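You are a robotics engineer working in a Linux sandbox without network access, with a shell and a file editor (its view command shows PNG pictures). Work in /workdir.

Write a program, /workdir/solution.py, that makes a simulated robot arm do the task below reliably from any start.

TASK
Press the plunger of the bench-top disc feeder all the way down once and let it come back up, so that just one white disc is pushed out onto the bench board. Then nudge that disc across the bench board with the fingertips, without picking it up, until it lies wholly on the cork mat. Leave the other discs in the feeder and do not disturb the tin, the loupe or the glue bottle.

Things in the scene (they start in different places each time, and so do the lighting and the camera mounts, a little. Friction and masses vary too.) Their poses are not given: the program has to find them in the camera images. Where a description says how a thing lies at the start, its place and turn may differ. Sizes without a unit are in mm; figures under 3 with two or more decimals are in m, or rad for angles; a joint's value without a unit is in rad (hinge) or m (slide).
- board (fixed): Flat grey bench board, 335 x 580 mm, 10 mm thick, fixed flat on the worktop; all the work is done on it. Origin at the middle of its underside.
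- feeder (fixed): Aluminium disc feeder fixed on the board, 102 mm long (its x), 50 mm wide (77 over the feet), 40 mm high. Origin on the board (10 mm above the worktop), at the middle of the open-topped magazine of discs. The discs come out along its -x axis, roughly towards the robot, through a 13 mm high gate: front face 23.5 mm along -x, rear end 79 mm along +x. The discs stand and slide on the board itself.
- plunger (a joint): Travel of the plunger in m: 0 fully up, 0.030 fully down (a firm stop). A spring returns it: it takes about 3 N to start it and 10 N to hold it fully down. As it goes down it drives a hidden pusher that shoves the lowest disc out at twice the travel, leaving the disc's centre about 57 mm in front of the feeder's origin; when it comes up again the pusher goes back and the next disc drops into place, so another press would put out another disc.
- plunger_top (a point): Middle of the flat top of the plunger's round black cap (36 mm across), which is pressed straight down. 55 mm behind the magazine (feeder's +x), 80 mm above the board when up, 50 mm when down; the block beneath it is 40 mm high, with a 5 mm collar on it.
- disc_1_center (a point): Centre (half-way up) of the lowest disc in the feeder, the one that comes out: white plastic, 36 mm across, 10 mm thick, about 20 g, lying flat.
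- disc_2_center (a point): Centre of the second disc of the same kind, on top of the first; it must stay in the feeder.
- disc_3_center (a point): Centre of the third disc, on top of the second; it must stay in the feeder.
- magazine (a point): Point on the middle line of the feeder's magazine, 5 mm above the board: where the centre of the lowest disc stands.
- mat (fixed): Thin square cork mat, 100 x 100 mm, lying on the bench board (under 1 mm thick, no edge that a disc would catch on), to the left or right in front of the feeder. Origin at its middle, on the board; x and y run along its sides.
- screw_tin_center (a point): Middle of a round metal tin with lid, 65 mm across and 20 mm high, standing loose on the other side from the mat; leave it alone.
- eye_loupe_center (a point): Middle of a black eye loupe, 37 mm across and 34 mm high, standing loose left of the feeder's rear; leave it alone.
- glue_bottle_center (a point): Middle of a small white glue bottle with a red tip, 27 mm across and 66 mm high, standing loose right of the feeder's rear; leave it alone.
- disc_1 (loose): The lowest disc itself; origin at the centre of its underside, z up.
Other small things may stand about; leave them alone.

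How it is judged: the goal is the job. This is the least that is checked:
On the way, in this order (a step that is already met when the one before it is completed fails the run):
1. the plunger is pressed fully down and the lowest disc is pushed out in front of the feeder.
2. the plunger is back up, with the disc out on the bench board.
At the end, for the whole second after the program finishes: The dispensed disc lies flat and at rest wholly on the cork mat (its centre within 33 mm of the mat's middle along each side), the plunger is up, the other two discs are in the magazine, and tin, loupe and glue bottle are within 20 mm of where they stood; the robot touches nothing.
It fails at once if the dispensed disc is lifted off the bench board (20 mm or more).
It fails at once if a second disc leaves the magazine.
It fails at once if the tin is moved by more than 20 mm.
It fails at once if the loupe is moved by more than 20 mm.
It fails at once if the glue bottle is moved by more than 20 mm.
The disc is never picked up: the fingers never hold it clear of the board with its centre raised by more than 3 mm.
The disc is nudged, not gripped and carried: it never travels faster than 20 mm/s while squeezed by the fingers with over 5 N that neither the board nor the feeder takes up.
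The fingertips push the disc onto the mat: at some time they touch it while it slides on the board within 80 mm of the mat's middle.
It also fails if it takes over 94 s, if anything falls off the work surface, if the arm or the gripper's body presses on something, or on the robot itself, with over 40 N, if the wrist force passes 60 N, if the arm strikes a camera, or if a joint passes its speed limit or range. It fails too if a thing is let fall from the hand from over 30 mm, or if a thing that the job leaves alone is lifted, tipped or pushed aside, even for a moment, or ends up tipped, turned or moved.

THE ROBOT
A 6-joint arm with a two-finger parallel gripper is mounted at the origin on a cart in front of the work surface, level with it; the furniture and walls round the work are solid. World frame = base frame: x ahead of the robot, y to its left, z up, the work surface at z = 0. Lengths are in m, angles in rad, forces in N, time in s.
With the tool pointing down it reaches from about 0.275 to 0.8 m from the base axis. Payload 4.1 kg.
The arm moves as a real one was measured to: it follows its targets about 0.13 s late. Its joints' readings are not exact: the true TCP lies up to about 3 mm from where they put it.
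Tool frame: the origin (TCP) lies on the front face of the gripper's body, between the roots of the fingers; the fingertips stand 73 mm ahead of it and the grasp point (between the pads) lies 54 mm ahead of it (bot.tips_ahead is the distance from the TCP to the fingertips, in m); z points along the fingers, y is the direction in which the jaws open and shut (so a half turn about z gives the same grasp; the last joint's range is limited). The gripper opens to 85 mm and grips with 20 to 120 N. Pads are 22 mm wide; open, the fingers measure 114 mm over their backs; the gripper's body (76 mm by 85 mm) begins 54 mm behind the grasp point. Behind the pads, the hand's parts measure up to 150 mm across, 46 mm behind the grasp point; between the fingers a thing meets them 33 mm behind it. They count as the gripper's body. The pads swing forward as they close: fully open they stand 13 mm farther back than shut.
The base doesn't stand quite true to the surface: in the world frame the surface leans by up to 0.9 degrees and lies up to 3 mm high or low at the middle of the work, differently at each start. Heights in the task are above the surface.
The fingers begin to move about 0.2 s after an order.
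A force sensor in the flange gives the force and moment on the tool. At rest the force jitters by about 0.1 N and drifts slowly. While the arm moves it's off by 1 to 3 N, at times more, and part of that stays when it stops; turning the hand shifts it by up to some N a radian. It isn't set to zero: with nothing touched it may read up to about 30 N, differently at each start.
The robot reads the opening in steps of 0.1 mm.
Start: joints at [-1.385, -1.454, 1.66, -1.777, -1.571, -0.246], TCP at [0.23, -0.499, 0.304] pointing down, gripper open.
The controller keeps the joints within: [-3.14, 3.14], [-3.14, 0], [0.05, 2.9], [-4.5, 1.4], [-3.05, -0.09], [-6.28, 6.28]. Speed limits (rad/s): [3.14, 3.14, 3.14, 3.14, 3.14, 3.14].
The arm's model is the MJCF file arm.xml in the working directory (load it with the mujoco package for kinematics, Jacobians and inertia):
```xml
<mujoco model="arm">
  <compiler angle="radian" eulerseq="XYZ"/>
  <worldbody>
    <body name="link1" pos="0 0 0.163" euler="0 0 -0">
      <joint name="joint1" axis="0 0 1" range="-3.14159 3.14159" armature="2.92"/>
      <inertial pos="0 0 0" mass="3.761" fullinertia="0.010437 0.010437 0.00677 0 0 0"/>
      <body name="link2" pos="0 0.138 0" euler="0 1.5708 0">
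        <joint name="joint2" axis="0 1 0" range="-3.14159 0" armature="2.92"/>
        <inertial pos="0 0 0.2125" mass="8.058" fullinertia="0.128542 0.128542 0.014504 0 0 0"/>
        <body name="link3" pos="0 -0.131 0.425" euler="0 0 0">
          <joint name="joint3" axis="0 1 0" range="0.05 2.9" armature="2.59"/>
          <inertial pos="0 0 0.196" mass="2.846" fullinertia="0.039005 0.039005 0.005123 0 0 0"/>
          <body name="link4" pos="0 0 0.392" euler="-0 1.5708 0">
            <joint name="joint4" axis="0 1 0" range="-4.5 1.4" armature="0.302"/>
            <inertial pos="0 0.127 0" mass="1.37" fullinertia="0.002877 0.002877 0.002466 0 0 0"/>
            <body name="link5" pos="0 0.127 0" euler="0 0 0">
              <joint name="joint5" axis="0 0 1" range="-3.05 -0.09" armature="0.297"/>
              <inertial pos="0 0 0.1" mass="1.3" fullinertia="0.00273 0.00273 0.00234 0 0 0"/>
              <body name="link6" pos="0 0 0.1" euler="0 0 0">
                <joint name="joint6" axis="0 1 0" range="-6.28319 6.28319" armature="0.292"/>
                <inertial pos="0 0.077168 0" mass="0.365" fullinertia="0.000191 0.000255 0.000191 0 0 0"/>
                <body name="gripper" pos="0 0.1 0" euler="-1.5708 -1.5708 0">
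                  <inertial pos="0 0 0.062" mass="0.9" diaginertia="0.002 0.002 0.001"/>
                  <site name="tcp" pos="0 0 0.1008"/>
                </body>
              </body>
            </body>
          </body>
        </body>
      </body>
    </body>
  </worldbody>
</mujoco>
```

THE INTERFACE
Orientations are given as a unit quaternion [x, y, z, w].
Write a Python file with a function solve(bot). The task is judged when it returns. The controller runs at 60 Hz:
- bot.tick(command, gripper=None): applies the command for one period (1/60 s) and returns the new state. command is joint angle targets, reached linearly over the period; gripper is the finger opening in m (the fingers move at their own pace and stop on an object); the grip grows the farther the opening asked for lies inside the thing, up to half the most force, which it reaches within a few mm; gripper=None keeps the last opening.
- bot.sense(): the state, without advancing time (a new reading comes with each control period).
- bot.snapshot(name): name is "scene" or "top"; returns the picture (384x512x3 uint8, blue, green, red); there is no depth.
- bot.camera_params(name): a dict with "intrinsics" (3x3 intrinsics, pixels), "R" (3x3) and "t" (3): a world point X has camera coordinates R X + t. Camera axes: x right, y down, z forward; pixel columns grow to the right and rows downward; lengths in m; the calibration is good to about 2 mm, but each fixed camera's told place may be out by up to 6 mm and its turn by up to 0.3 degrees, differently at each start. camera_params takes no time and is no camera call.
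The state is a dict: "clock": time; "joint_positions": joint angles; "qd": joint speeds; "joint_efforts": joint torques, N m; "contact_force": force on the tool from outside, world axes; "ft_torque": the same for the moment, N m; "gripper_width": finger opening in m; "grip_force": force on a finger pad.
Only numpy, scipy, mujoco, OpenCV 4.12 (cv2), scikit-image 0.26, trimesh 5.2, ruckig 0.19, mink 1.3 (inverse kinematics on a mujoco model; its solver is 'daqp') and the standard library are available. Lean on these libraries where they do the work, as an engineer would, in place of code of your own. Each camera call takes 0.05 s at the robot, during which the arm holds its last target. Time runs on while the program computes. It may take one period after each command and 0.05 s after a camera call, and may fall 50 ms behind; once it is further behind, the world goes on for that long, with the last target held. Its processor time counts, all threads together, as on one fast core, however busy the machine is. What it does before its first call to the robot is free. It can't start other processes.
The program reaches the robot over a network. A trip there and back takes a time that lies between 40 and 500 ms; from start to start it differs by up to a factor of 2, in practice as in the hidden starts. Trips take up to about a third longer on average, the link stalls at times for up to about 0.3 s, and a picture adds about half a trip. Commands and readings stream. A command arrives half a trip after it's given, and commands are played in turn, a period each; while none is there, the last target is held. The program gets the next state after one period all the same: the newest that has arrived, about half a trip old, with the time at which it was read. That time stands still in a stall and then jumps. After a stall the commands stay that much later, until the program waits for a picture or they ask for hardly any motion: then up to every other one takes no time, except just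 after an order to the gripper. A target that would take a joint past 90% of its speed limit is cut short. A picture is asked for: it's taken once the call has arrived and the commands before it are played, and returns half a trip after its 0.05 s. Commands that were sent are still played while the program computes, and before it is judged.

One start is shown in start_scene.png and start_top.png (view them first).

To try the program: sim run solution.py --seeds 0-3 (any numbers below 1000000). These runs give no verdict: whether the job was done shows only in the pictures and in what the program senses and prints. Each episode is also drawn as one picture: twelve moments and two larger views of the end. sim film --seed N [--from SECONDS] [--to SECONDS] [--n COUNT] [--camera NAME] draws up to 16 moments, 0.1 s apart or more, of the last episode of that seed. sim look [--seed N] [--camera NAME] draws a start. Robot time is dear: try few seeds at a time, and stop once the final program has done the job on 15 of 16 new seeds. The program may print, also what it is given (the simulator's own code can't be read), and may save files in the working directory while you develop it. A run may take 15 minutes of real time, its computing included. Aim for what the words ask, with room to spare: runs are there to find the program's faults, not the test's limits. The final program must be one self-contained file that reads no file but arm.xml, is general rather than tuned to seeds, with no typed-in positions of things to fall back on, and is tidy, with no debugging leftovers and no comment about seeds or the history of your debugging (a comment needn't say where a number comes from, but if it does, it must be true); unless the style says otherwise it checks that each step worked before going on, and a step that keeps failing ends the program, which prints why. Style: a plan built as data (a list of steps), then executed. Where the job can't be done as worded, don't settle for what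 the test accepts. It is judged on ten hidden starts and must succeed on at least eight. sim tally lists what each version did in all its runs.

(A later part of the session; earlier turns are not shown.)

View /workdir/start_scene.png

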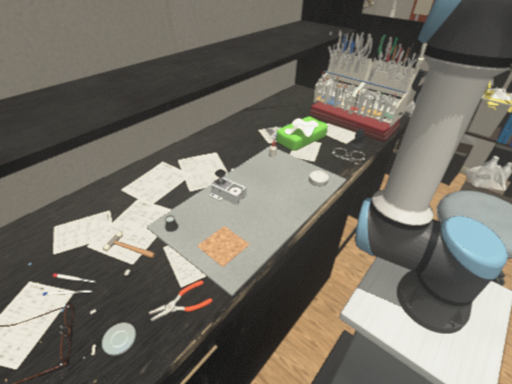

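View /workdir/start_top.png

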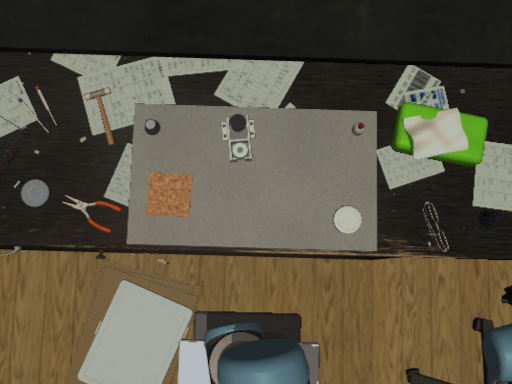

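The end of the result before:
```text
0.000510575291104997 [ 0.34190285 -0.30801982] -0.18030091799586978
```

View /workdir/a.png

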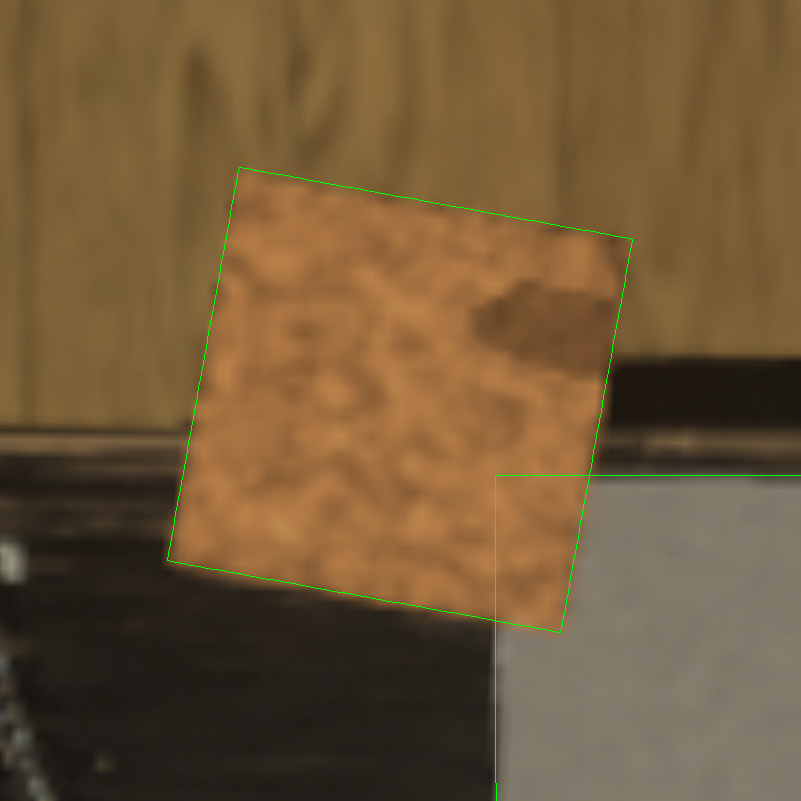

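```bash
cd /workdir; awk 'length>100{print FILENAME": "FNR}' solution.py; sed -n '1,60p;325,800p' solution.py
```

```text
solution.py: 673
"""Dispense one disc from the feeder and nudge it onto the cork mat.

The top camera finds the things and is lined up with the arm by a look at a fingertip; the
board's height is found by touch. After the press, one pad of the open hand slides the disc away
from the feeder, where there is little room; then two slightly parted fingertips, against which
the disc centres itself, push it onto the mat. It is never gripped. The steps are listed in PLAN.
Lengths are in m, angles in rad, forces in N.
"""
from collections import namedtuple

import cv2
import mink
import mujoco
import numpy as np
from ruckig import InputParameter, Ruckig, Synchronization, Trajectory
from scipy.optimize import least_squares, minimize
from scipy.spatial.transform import Rotation

cv2.setNumThreads(1)

# Sizes of the things
BOARD_SIZE, BOARD_Z = (0.335, 0.580), 0.010
MAT_SIZE = (0.100, 0.100)
DISC_R, DISC_H, DOT_R = 0.018, 0.010, 0.007
DISC_OUT = 0.057
FEEDER_FRONT, FEEDER_REAR, FEEDER_WIDTH, FEEDER_H = 0.0235, 0.079, 0.050, 0.040
CAP_R, CAP_BEHIND, CAP_UP, CAP_DOWN = 0.018, 0.055, 0.080, 0.050
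TIN_R, TIN_H = 0.0325, 0.020
LOUPE_R, LOUPE_H = 0.0185, 0.034
BOTTLE_R, BOTTLE_H = 0.0135, 0.066

FAINT_SLOPE = 10.0         # change of log brightness per m below which an edge is mostly noise

# The robot
DT = 1 / 60
PAD_WIDTH = 0.022
FULL_GAP, FULL_SETBACK = 0.085, 0.013     # the pads swing back on an arc as they open
BACK_WIDTH, TIP_THICKNESS = 0.015, 0.002  # a finger's black back, which tapers at its end
WORKSPACE = ((0.25, -0.45), (0.80, 0.45))
OUT_OF_VIEW = [(0.24, -0.26, 0.15), (0.24, -0.46, 0.23)]  # two, so as to move the arm's shadow

# The moves
TRAVEL_Z = 0.12            # fingertips above everything on the board
SHOW_ROLL = 0.95           # turns the back of a finger to the top camera
PRESS_LEAN = 0.35          # keeps the wrist away from the shelf behind the bench
PUSH_HEIGHT = 0.0035       # fingertips above the board
PUSH_SPEED = 0.05
RUN_UPS = (0.010, 0.006)   # the fingers come down this far behind the disc, less if cramped
FORK_GAP = 0.024           # opening for the two-finger push, well under the disc's width
SIDESTEP = 0.090           # length of the one-finger push
MIN_CLEARANCE, GOOD_CLEARANCE = 0.002, 0.006
EDGE_ALLOWANCE = 0.003     # the disc's centre stays at least this far inside the board's edge
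BUMP_FORCE = 15.0
LAST_RETRY_TIME = 79.0


class Failure(Exception):
    """A step did not work; the message says why."""


    ray = seen - photo.eye
    return (end - photo.eye - ray * (end[2] - photo.eye[2]) / ray[2])[:2]


class Layout:
    """Where everything stands before the press, and where the disc is to go."""

    def __init__(self, photo):
        self.board = find_board(photo)
        self.mat = find_mat(photo, self.board)
        self.magazine, self.cap_seen = find_feeder(photo, self.board)
        self.yaw = bearing(self.cap_seen - self.magazine)
        self.cap = self.along_feeder(CAP_BEHIND)
        self.outlet = self.along_feeder(-DISC_OUT)
        self.feeder = Rectangle(self.along_feeder((FEEDER_REAR - FEEDER_FRONT) / 2), self.yaw,
                                (FEEDER_REAR + FEEDER_FRONT, FEEDER_WIDTH))
        self.bystanders = find_bystanders(photo, self.board, self.mat, self.feeder)
        # Cork that overhangs the board bears no weight, so the goal may be off the mat's middle.
        xy = self.mat.points(0.0005)
        off_middle = np.linalg.norm(xy - self.mat.centre, axis=-1)
        self.goal, _ = best_of(xy, self.room(xy) - 0.15 * off_middle)
        self.goal_room = self.room(self.goal)
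        if self.goal_room < 0.001:
            raise Failure("too little of the mat lies on the board to hold the disc")

    def along_feeder(self, distance):
        return self.magazine + distance * unit(self.yaw)

    def room(self, xy):
        """How far a disc at xy is from jutting over the mat's edge or tipping off the board."""
        return np.minimum(self.mat.depth(xy) - DISC_R, self.board.depth(xy) - EDGE_ALLOWANCE)

    def nearest_obstacle(self, push):
        """The least clearance of the hand during a push, and from what."""
        gaps = [(-self.feeder.depth(push.sweep(FEEDER_H).outline()).max(), "feeder")]
        gaps += [(-push.sweep(b.height).depth(b.place) - b.radius, b.name) for b in self.bystanders]
        return min(gaps)

    def plan_push(self, disc, goal, fork):
        """The push with the longest run-up that leaves good clearance, or else the shortest."""
        pushes = [Push(disc, goal, fork, run_up) for run_up in RUN_UPS]
        return next((p for p in pushes if self.nearest_obstacle(p)[0] > GOOD_CLEARANCE), pushes[-1])

    def sidestep(self, disc):
        """A push across the feeder's front to the mat's side, angled a little towards the goal."""
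        forward, sideways = (self.goal - disc) @ axes(self.yaw + np.pi)
        slant = np.clip(np.arctan2(forward, abs(sideways)), 0, np.radians(10))
        angle = self.yaw + np.pi + np.sign(sideways) * (np.pi / 2 - slant)
        goal = disc + min(SIDESTEP, 0.65 * abs(sideways)) * unit(angle)
        return self.plan_push(disc, goal, fork=False)

    def clear_of_feeder(self, disc):
        """Whether two fingers can get behind the disc and push it to the goal."""
        clearance, obstacle = self.nearest_obstacle(self.plan_push(disc, self.goal, fork=True))
        return obstacle != "feeder" or clearance > GOOD_CLEARANCE

    def well_placed(self, disc):
        wanted = min(self.goal_room / 2, self.goal_room - 0.002)
        return self.room(disc) > max(wanted, 0.0)


# ---------------------------------------------------------------- motion

class Push:
    """A straight push of the disc: with two parted fingertips, or with one pad of the open hand."""

    def __init__(self, disc, goal, fork, run_up):
        self.goal, self.fork = goal, fork
        self.angle = bearing(goal - disc)
        self.direction = unit(self.angle)
        if fork:
            self.gap, self.heading = FORK_GAP, self.angle
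            standoff = PAD_WIDTH / 2 + np.sqrt(DISC_R ** 2 - (FORK_GAP / 2) ** 2)
        else:
            self.gap, self.heading = 2 * (DISC_R + run_up), self.angle + np.pi / 2
            standoff = DISC_R - self.gap / 2
        self.setback = FULL_SETBACK * (self.gap / FULL_GAP) ** 3
        self.start = disc - (standoff + run_up) * self.direction
        self.end = goal - standoff * self.direction

    def sweep(self, height):
        """The area that the fingers pass over below a height; they widen upwards."""
        along_jaws = self.gap + 2 * np.interp(height, [0.02, 0.04, 0.07], [0.014, 0.026, 0.04])
        across_jaws = np.interp(height, [0.02, 0.05], [PAD_WIDTH, 0.04])
        length, width = (across_jaws, along_jaws) if self.fork else (along_jaws, across_jaws)
        travel = np.linalg.norm(self.end - self.start)
        return Rectangle((self.start + self.end) / 2, self.angle, (travel + length, width))


class Arm:
    """Moves the point between the shut fingertips. A pose is x, y, z, heading, lean, roll:
    heading turns tool x about the vertical, lean and roll tip the hand about tool y and x."""

    def __init__(self, bot):
        self.bot = bot
        model = mujoco.MjModel.from_xml_path("arm.xml")
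        self.commanded, self.measured = mink.Configuration(model), mink.Configuration(model)
        self.task = mink.FrameTask("tcp", "site", position_cost=1.0, orientation_cost=0.5)
        self.state = bot.sense()
        self.commanded.update(np.array(self.state["joint_positions"]))
        tips, rotation = self.hand()
        self.pose = np.array([*tips, bearing(rotation[:, 0]), 0.0, 0.0])

    def hand(self):
        """Place of the fingertips and rotation of the hand, by the joints' readings."""
        self.measured.update(np.array(self.state["joint_positions"]))
        frame = self.measured.get_transform_frame_to_world("tcp", "site").as_matrix()
        return frame[:3, 3] + self.bot.tips_ahead * frame[:3, 2], frame[:3, :3]

    def force(self):
        return np.array(self.state["contact_force"])

    def command(self, pose, gripper=None):
        self.pose = np.array(pose, float)
        rotation = Rotation.from_euler("ZYX", self.pose[3:] + [0, 0, np.pi]).as_matrix()
        tcp = self.pose[:3] - self.bot.tips_ahead * rotation[:, 2]
        self.task.set_target(
            mink.SE3.from_rotation_and_translation(mink.SO3.from_matrix(rotation), tcp))
        for _ in range(2):
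            speeds = mink.solve_ik(self.commanded, [self.task], DT, "daqp", damping=1e-8)
            self.commanded.integrate_inplace(speeds, DT)
        self.state = self.bot.tick(self.commanded.q.copy(), gripper)

    def hold(self, seconds):
        for _ in range(round(seconds / DT)):
            self.command(self.pose)

    def set_gap(self, gap):
        self.command(self.pose, gap)

    def move(self, position, angles=None, speed=0.36, zero=None, bump=BUMP_FORCE):
        """Move in a straight line. Given the force sensor's zero, stop at a bump."""
        request = InputParameter(6)
        request.current_position = list(self.pose)
        request.target_position = [*position, *(self.pose[3:] if angles is None else angles)]
        span = np.abs(position - self.pose[:3]) + 1e-9
        request.max_velocity = [speed * span.max() / np.linalg.norm(span)] * 3 + [1.0] * 3
        request.max_acceleration = [min(1.0, 6 * speed)] * 3 + [3.0] * 3
        request.max_jerk = [8.0] * 3 + [20.0] * 3
        request.synchronization = Synchronization.Phase
        path = Trajectory(6)
        Ruckig(6).calculate(request, path)
        for t in np.arange(DT, path.duration + DT, DT):
            self.command(path.at_time(min(t, path.duration))[0])
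            if zero is not None and np.linalg.norm(self.force() - zero) > bump:
                self.move(self.hand()[0] + [0, 0, 0.002], speed=0.1)
                raise Failure("the fingers bumped into something")

    def move_to_height(self, z, **options):
        self.move([*self.pose[:2], z], **options)

    def rise(self):
        if self.pose[2] < TRAVEL_Z - 1e-6:
            self.move_to_height(TRAVEL_Z)

    def travel(self, xy, heading, lean=0.0, roll=0.0):
        """Go above xy. The hand is alike after half a turn, so it faces away from the base."""
        if np.cos(heading - bearing(xy)) < 0:
            heading, lean, roll = heading + np.pi, -lean, -roll
        self.rise()
        self.move([*xy, TRAVEL_Z], [bearing(unit(heading)), lean, roll])

    def clear_view(self, variant):
        self.rise()
        self.move(OUT_OF_VIEW[variant], [0.0, 0.0, 0.0])

    def settle(self, gap=None):
        """Wait until the readings show the hand at its target; returns the force at rest."""
        for _ in range(round(3.0 / DT)):
            self.command(self.pose)
            arrived = np.linalg.norm(self.hand()[0] - self.pose[:3]) < 0.0003
            if arrived and (gap is None or abs(self.state["gripper_width"] - gap) < 0.002):
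                break
        else:
            raise Failure("the hand did not reach its target")
        forces = []
        for _ in range(8):
            self.command(self.pose)
            forces.append(self.force())
        return np.median(forces, axis=0)

    def creep_down(self, lowest, zero, force, lead):
        """Go down until something pushes back; returns the height of the fingertips then.
        The target stays within lead of the last reading, which bounds the force whatever the
        network's delay."""
        for _ in range(round(15.0 / DT)):
            z = self.hand()[0][2]
            if self.force()[2] - zero[2] > force:
                return z
            if z < lowest:
                break
            pose = self.pose.copy()
            pose[2] = min(pose[2], max(pose[2] - 0.003 * DT, z - lead))
            self.command(pose)
        raise Failure("nothing firm was felt at the expected height")


# ---------------------------------------------------------------- the job

class Job:
    """The steps. Each checks its own result and raises Failure if it is not right."""

    def __init__(self, bot):
        self.bot = bot
        self.arm = Arm(bot)
        self.camera = bot.camera_params("top")
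        self.shift = np.zeros(2)  # correction of the camera's place
        self.drift = np.zeros(2)  # from where a push should leave the disc to where it is seen
        self.variant = 0          # which of two poses pictures are taken in
        self.first_image = self.layout = self.disc = self.photo = None
        self.touches = []

    def locate_disc(self):
        """Take the arm out of the picture and find the disc that is out on the board."""
        self.arm.clear_view(self.variant)
        self.photo = Photo(self.bot.snapshot("top"), self.camera, self.shift)
        self.disc = find_loose_disc(self.photo, self.layout)

    def board_z(self, xy):
        """The board's height in the arm's terms: the least sloping plane through the touches."""
        if not self.touches:
            return BOARD_Z
        mean = np.mean(self.touches, axis=0)
        spread = np.array(self.touches) - mean
        slope = np.linalg.lstsq(spread[:, :2], spread[:, 2], rcond=1e-3)[0]
        return mean[2] + slope @ (xy - mean[:2])

    def touch_board(self, xy, doubt):
        """Measure the board's height at xy, known so far to within doubt."""
        arm, expected = self.arm, self.board_z(xy)
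        arm.travel(xy, self.layout.yaw)
        arm.move_to_height(expected + doubt, speed=0.2)
        zero = arm.settle(gap=0.0)
        z = arm.creep_down(expected - doubt - 0.003, zero, force=5.0, lead=0.0008)
        arm.rise()
        self.touches.append([*xy, z])

    def carry_out(self, push):
        """Come down behind the disc, push it, draw back, and look where it lies."""
        clearance, obstacle = self.layout.nearest_obstacle(push)
        if clearance < MIN_CLEARANCE:
            raise Failure(f"the {obstacle} is in the way of the fingers")
        arm = self.arm
        height = PUSH_HEIGHT - push.setback
        start, end = (np.append(p - self.drift, self.board_z(p) + height)
                      for p in (push.start, push.end))
        arm.set_gap(push.gap)
        arm.travel(start[:2], push.heading)
        arm.move_to_height(start[2] + DISC_H + 0.005, speed=0.2)
        zero = arm.settle(push.gap)
        self.disc = None
        arm.move(start, speed=0.02, zero=zero)
        arm.move(end, speed=PUSH_SPEED, zero=zero)
        arm.move(end - 0.005 * np.append(push.direction, 0), speed=PUSH_SPEED)
        self.locate_disc()
        miss = self.disc - push.goal
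        if push.fork and np.linalg.norm(miss) < 0.007:
            self.drift += miss

    def known_disc(self):
        if self.disc is None:
            self.locate_disc()
        return self.disc

    def survey(self):
        if self.first_image is not None:
            self.arm.clear_view(self.variant)
        self.first_image = self.bot.snapshot("top")
        self.layout = Layout(Photo(self.first_image, self.camera, self.shift))

    def align_camera(self):
        arm = self.arm
        arm.set_gap(0.0)
        arm.travel(self.layout.along_feeder(-0.09) + [0, 0.03 * self.variant], 0.0, roll=SHOW_ROLL)
        arm.settle(gap=0.0)
        photo = Photo(self.bot.snapshot("top"), self.camera, np.zeros(2))
        shift = find_camera_shift(photo, *arm.hand())
        if np.linalg.norm(shift) > 0.02:
            raise Failure("the camera and the arm disagree by more than they can")
        self.shift = shift
        self.layout = Layout(Photo(self.first_image, self.camera, shift))

    def feel_board(self):
        layout = self.layout
        self.touches = []
        self.touch_board(layout.outlet, doubt=0.008)
        self.touch_board(layout.outlet + 0.85 * (layout.goal - layout.outlet), doubt=0.005)

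    def press_plunger(self):
        """Leaning towards the base, the pads press with their nearer edge."""
        arm, cap = self.arm, self.layout.cap
        edge_back, edge_down = PAD_WIDTH / 2 * unit(PRESS_LEAN)
        base = self.board_z(cap) + edge_down
        arm.travel(cap + [edge_back, 0], 0.0, lean=-PRESS_LEAN)
        zero = arm.settle(gap=0.0)
        arm.move_to_height(base + CAP_UP + 0.007, speed=0.1)
        try:
            arm.move_to_height(base + CAP_DOWN + 0.004, speed=0.02, zero=zero, bump=28.0)
            stop = arm.creep_down(base + CAP_DOWN - 0.009, zero, force=16.0, lead=0.0014)
            arm.hold(0.3)
        finally:
            arm.move_to_height(base + CAP_UP + 0.007, speed=0.03)
        if stop > base + CAP_DOWN + 0.006:
            raise Failure("the plunger stopped short")
        print(f"the plunger met its stop {1000 * (stop - base):.0f} mm above the board")

    def check_feeder(self):
        """The camera sees the cap aslant, so a cap that stayed down would seem displaced."""
        layout = self.layout
        cap, _ = find_near(cap_scores, self.photo, layout.cap_seen, 0.012)
        if np.linalg.norm(cap - layout.cap_seen) > 0.003:
            raise Failure("the plunger is not up")
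        if find_near(disc_scores, self.photo, layout.magazine, 0.005, stack=2)[1] < 0.4:
            raise Failure("no disc is left in the magazine")

    def confirm_dispensed(self):
        self.locate_disc()
        if np.linalg.norm(self.disc - self.layout.outlet) > 0.025:
            raise Failure("the disc is not in front of the feeder")
        self.check_feeder()

    def nudge_from_feeder(self):
        layout = self.layout
        if not layout.clear_of_feeder(self.known_disc()):
            self.carry_out(layout.sidestep(self.disc))
        if not layout.clear_of_feeder(self.disc):
            raise Failure("the disc is still too near the feeder")

    def approach_tight_goal(self):
        """With little room at the goal, stop short of it first, which measures the drift."""
        layout = self.layout
        way = layout.goal - self.known_disc()
        length = np.linalg.norm(way)
        if layout.goal_room > 0.018 or length < 0.025:
            return
        push = layout.plan_push(self.disc, layout.goal - 0.018 * way / length, fork=True)
        self.carry_out(push)
        if np.linalg.norm(self.disc - push.goal) > 0.007:
            raise Failure("the disc slipped from the fingertips")

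    def nudge_onto_mat(self):
        layout = self.layout
        if not layout.well_placed(self.known_disc()):
            self.carry_out(layout.plan_push(self.disc, layout.goal, fork=True))
        if not layout.well_placed(self.disc):
            miss = 1000 * np.linalg.norm(self.disc - layout.goal)
            raise Failure(f"the disc lies {miss:.0f} mm from its place on the mat")
        print(f"the disc lies {1000 * (layout.mat.depth(self.disc) - DISC_R):.1f} mm clear of the "
              f"mat's edge, its centre {1000 * layout.board.depth(self.disc):.1f} mm inside the board")

    def inspect(self):
        self.locate_disc()
        if self.layout.room(self.disc) < 0:
            raise Failure("the disc did not stay on the mat")
        self.check_feeder()
        for thing in self.layout.bystanders:
            place, _ = find_near(thing.scorer, self.photo, thing.place, 0.01)
            if np.linalg.norm(place - thing.place) > 0.005:
                raise Failure(f"the {thing.name} has moved")


Step = namedtuple("Step", "name action tries")

PLAN = [
    Step("find the things", Job.survey, tries=3),
    Step("line the camera up with the arm", Job.align_camera, tries=3),
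    Step("feel the board's height", Job.feel_board, tries=2),
    Step("press the plunger", Job.press_plunger, tries=1),  # another press, another disc
    Step("see that a disc is out and the plunger up", Job.confirm_dispensed, tries=3),
    Step("nudge the disc away from the feeder", Job.nudge_from_feeder, tries=3),
    Step("bring the disc near a tight goal", Job.approach_tight_goal, tries=2),
    Step("nudge the disc onto the mat", Job.nudge_onto_mat, tries=4),
    Step("inspect the result", Job.inspect, tries=2),
]


def run_step(job, step):
    for _ in range(step.tries):
        try:
            step.action(job)
            return True
        except Failure as failure:
            print(f"{step.name}: {failure}")
            job.variant = 1 - job.variant
        if job.bot.sense()["clock"] > LAST_RETRY_TIME:
            print("no time is left for another try")
            break
    return False


def solve(bot):
    job = Job(bot)
    for step in PLAN:
        if not run_step(job, step):
            print(f"stopped: could not {step.name}")
            job.arm.rise()
            return
    print("done")
```

```bash
cd /workdir; python - <<'E'
s=open('solution.py').read()
a=s.index('        print(f"the disc lies {1000 * (layout.mat');b=s.index("\n    def inspect(")
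s=s[:a]+'''        on_mat, on_board = layout.mat.depth(self.disc) - DISC_R, layout.board.depth(self.disc)
        print(f"the disc lies {1000 * on_mat:.0f} mm clear of the mat's edge, "
              f"its centre {1000 * on_board:.0f} mm inside the board")
'''+s[b:]
open('solution.py','w').write(s)
E
sim run solution.py --seeds 300-307 | grep -v drawn
```

```text
seed 300: ran (64.13 s, 0.28 s of it while the program computed)
  peaks (forces smoothed over 0.04 s; joint_speed as a share of its limit): {'wrist_N': 29.11, 'joint_speed': 0.46}
  printed:
    the plunger met its stop 49 mm above the board
    the disc lies 12 mm clear of the mat's edge, its centre 16 mm inside the board
    done
seed 301: ran (54.86 s, 0.34 s of it while the program computed)
  peaks (forces smoothed over 0.04 s; joint_speed as a share of its limit): {'wrist_N': 37.0, 'joint_speed': 0.34}
  printed:
    the plunger met its stop 47 mm above the board
    the disc lies 17 mm clear of the mat's edge, its centre 24 mm inside the board
    done
seed 302: ran (54.58 s, 0.28 s of it while the program computed)
  peaks (forces smoothed over 0.04 s; joint_speed as a share of its limit): {'wrist_N': 23.62, 'joint_speed': 0.36}
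  printed:
    the plunger met its stop 49 mm above the board
    the disc lies 31 mm clear of the mat's edge, its centre 55 mm inside the board
    done
seed 303: ran (54.94 s, 0.31 s of it while the program computed)
  peaks (forces smoothed over 0.04 s; joint_speed as a share of its limit): {'wrist_N': 29.19, 'joint_speed': 0.58}
  printed:
    the plunger met its stop 48 mm above the board
    the disc lies 20 mm clear of the mat's edge, its centre 21 mm inside the board
    done
seed 304: ran (52.93 s, 0.14 s of it while the program computed)
  peaks (forces smoothed over 0.04 s; joint_speed as a share of its limit): {'wrist_N': 31.58, 'joint_speed': 0.61}
  printed:
    the plunger met its stop 48 mm above the board
    the disc lies 30 mm clear of the mat's edge, its centre 34 mm inside the board
    done
seed 305: ran (51.93 s, 0.29 s of it while the program computed)
  peaks (forces smoothed over 0.04 s; joint_speed as a share of its limit): {'wrist_N': 30.46, 'joint_speed': 0.39}
  printed:
    the plunger met its stop 48 mm above the board
    the disc lies 31 mm clear of the mat's edge, its centre 33 mm inside the board
    done
seed 306: ran (48.78 s, 0.24 s of it while the program computed)
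  peaks (forces smoothed over 0.04 s; joint_speed as a share of its limit): {'wrist_N': 36.96, 'joint_speed': 0.34}
  printed:
    the plunger met its stop 47 mm above the board
    the disc lies 18 mm clear of the mat's edge, its centre 22 mm inside the board
    done
seed 307: ran (54.49 s, 0.17 s of it while the program computed)
  peaks (forces smoothed over 0.04 s; joint_speed as a share of its limit): {'wrist_N': 31.15, 'joint_speed': 0.32}
  printed:
    the plunger met its stop 47 mm above the board
    the disc lies 21 mm clear of the mat's edge, its centre 28 mm inside the board
    done
8 run
```

```bash
cd /workdir; sim run solution.py --seeds 308-315 | grep -v drawn; python - <<'E'
import cv2,glob,numpy as np
o=[]
for s in range(300,316):
    im=cv2.imread(sorted(glob.glob(f'pics/film_*_{s}.png'))[-1])[790:1030,110:520].copy();cv2.putText(im,str(s),(5,20),0,.6,(0,255,255),2);o.append(cv2.resize(im,None,fx=1.2,fy=1.2,interpolation=cv2.INTER_CUBIC))
cv2.imwrite('a.png',np.vstack([np.hstack(o[i:i+4]) for i in range(0,16,4)]))
E
sim tally
```

View /workdir/a.png

```text
seed 308: ran (59.91 s, 0.38 s of it while the program computed)
  peaks (forces smoothed over 0.04 s; joint_speed as a share of its limit): {'wrist_N': 23.85, 'joint_speed': 0.62}
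  printed:
    the plunger met its stop 49 mm above the board
    the disc lies 31 mm clear of the mat's edge, its centre 92 mm inside the board
    done
seed 309: ran (50.46 s, 0.3 s of it while the program computed)
  peaks (forces smoothed over 0.04 s; joint_speed as a share of its limit): {'wrist_N': 30.39, 'joint_speed': 0.37}
  printed:
    the plunger met its stop 48 mm above the board
    the disc lies 31 mm clear of the mat's edge, its centre 80 mm inside the board
    done
seed 310: ran (60.58 s, 0.28 s of it while the program computed)
  peaks (forces smoothed over 0.04 s; joint_speed as a share of its limit): {'wrist_N': 33.35, 'joint_speed': 0.4}
  printed:
    the plunger met its stop 48 mm above the board
    the disc lies 16 mm clear of the mat's edge, its centre 20 mm inside the board
    done
seed 311: ran (62.9 s, 0.32 s of it while the program computed)
  peaks (forces smoothed over 0.04 s; joint_speed as a share of its limit): {'wrist_N': 24.57, 'joint_speed': 0.35}
  printed:
    the plunger met its stop 48 mm above the board
    the disc lies 8 mm clear of the mat's edge, its centre 12 mm inside the board
    done
seed 312: ran (53.82 s, 0.24 s of it while the program computed)
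  peaks (forces smoothed over 0.04 s; joint_speed as a share of its limit): {'wrist_N': 28.61, 'joint_speed': 0.54}
  printed:
    the plunger met its stop 47 mm above the board
    the disc lies 32 mm clear of the mat's edge, its centre 47 mm inside the board
    done
seed 313: ran (57.08 s, 0.27 s of it while the program computed)
  peaks (forces smoothed over 0.04 s; joint_speed as a share of its limit): {'wrist_N': 20.09, 'joint_speed': 0.36}
  printed:
    the plunger met its stop 49 mm above the board
    the disc lies 30 mm clear of the mat's edge, its centre 56 mm inside the board
    done
seed 314: ran (59.65 s, 0.27 s of it while the program computed)
  peaks (forces smoothed over 0.04 s; joint_speed as a share of its limit): {'wrist_N': 25.67, 'joint_speed': 0.35}
  printed:
    the plunger met its stop 49 mm above the board
    the disc lies 16 mm clear of the mat's edge, its centre 19 mm inside the board
    done
seed 315: ran (52.79 s, 0.26 s of it while the program computed)
  peaks (forces smoothed over 0.04 s; joint_speed as a share of its limit): {'wrist_N': 27.41, 'joint_speed': 0.32}
  printed:
    the plunger met its stop 48 mm above the board
    the disc lies 29 mm clear of the mat's edge, its centre 41 mm inside the board
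    done
8 run
version 1, grab.py: 2 runs, on seeds 0-1; peak wrist force 0 N, highest fall 0 mm, largest shift of a thing to be left alone 0 mm
version 2, grab.py: 8 runs, on seeds 2-9; peak wrist force 0 N, highest fall 0 mm, largest shift of a thing to be left alone 0 mm
version 3, exp.py: 1 runs, on seeds 6; peak wrist force 33 N, highest fall 1 mm, largest shift of a thing to be left alone 0 mm
version 4, dev.py: 3 runs, on seeds 0-2; peak wrist force 33 N, highest fall 1 mm, largest shift of a thing to be left alone 0 mm
version 5, dev.py: 4 runs, on seeds 3-6; peak wrist force 31 N, highest fall 1 mm, largest shift of a thing to be left alone 0 mm
version 6, dev.py: 4 runs, on seeds 4,6,8-9; peak wrist force 32 N, highest fall 1 mm, largest shift of a thing to be left alone 0 mm
version 7, solution.py: 8 runs, on seeds 100-107; peak wrist force 33 N, highest fall 1 mm, largest shift of a thing to be left alone 0 mm
version 8, grab1.py: 40 runs, on seeds 200-239; peak wrist force 0 N, highest fall 0 mm, largest shift of a thing to be left alone 0 mm
version 9, probe.py: 1 runs, on seeds 101; peak wrist force 20 N, highest fall 0 mm, largest shift of a thing to be left alone 0 mm
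version 10, dev.py: 4 runs, on seeds 103,228-229,234; peak wrist force 31 N, highest fall 1 mm, largest shift of a thing to be left alone 0 mm
version 11, solution.py as it stands: 16 runs, on seeds 300-315; peak wrist force 37 N, highest fall 1 mm, largest shift of a thing to be left alone 0 mm
```

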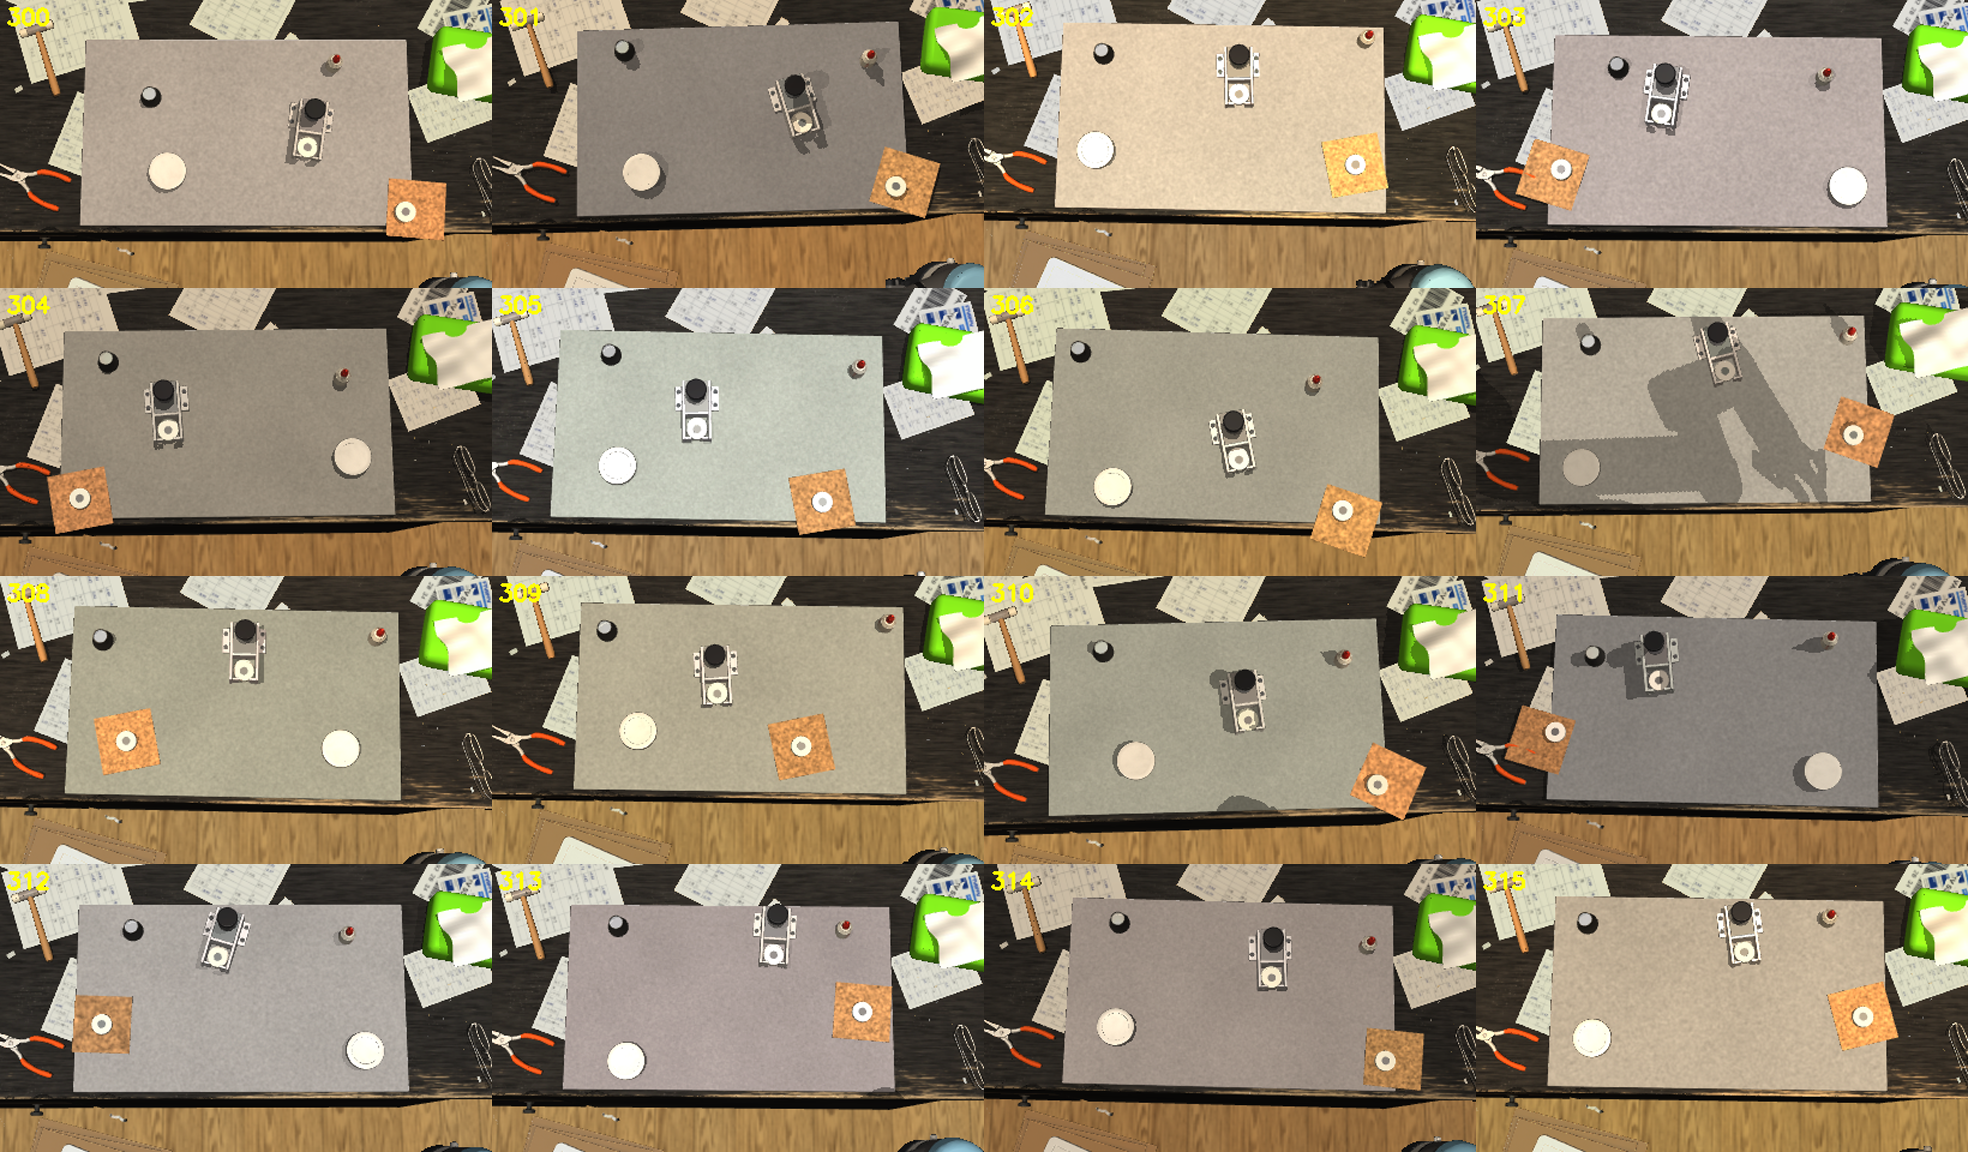

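```bash
cd /workdir; rm -rf data v*.py grab*.py grab.log exp*.py arm.py dev.py wrap.py old.py probe.py a.png b.png __pycache__; ls
```

```text
arm.xml
pics
solution.py
start_scene.png
start_top.png
```

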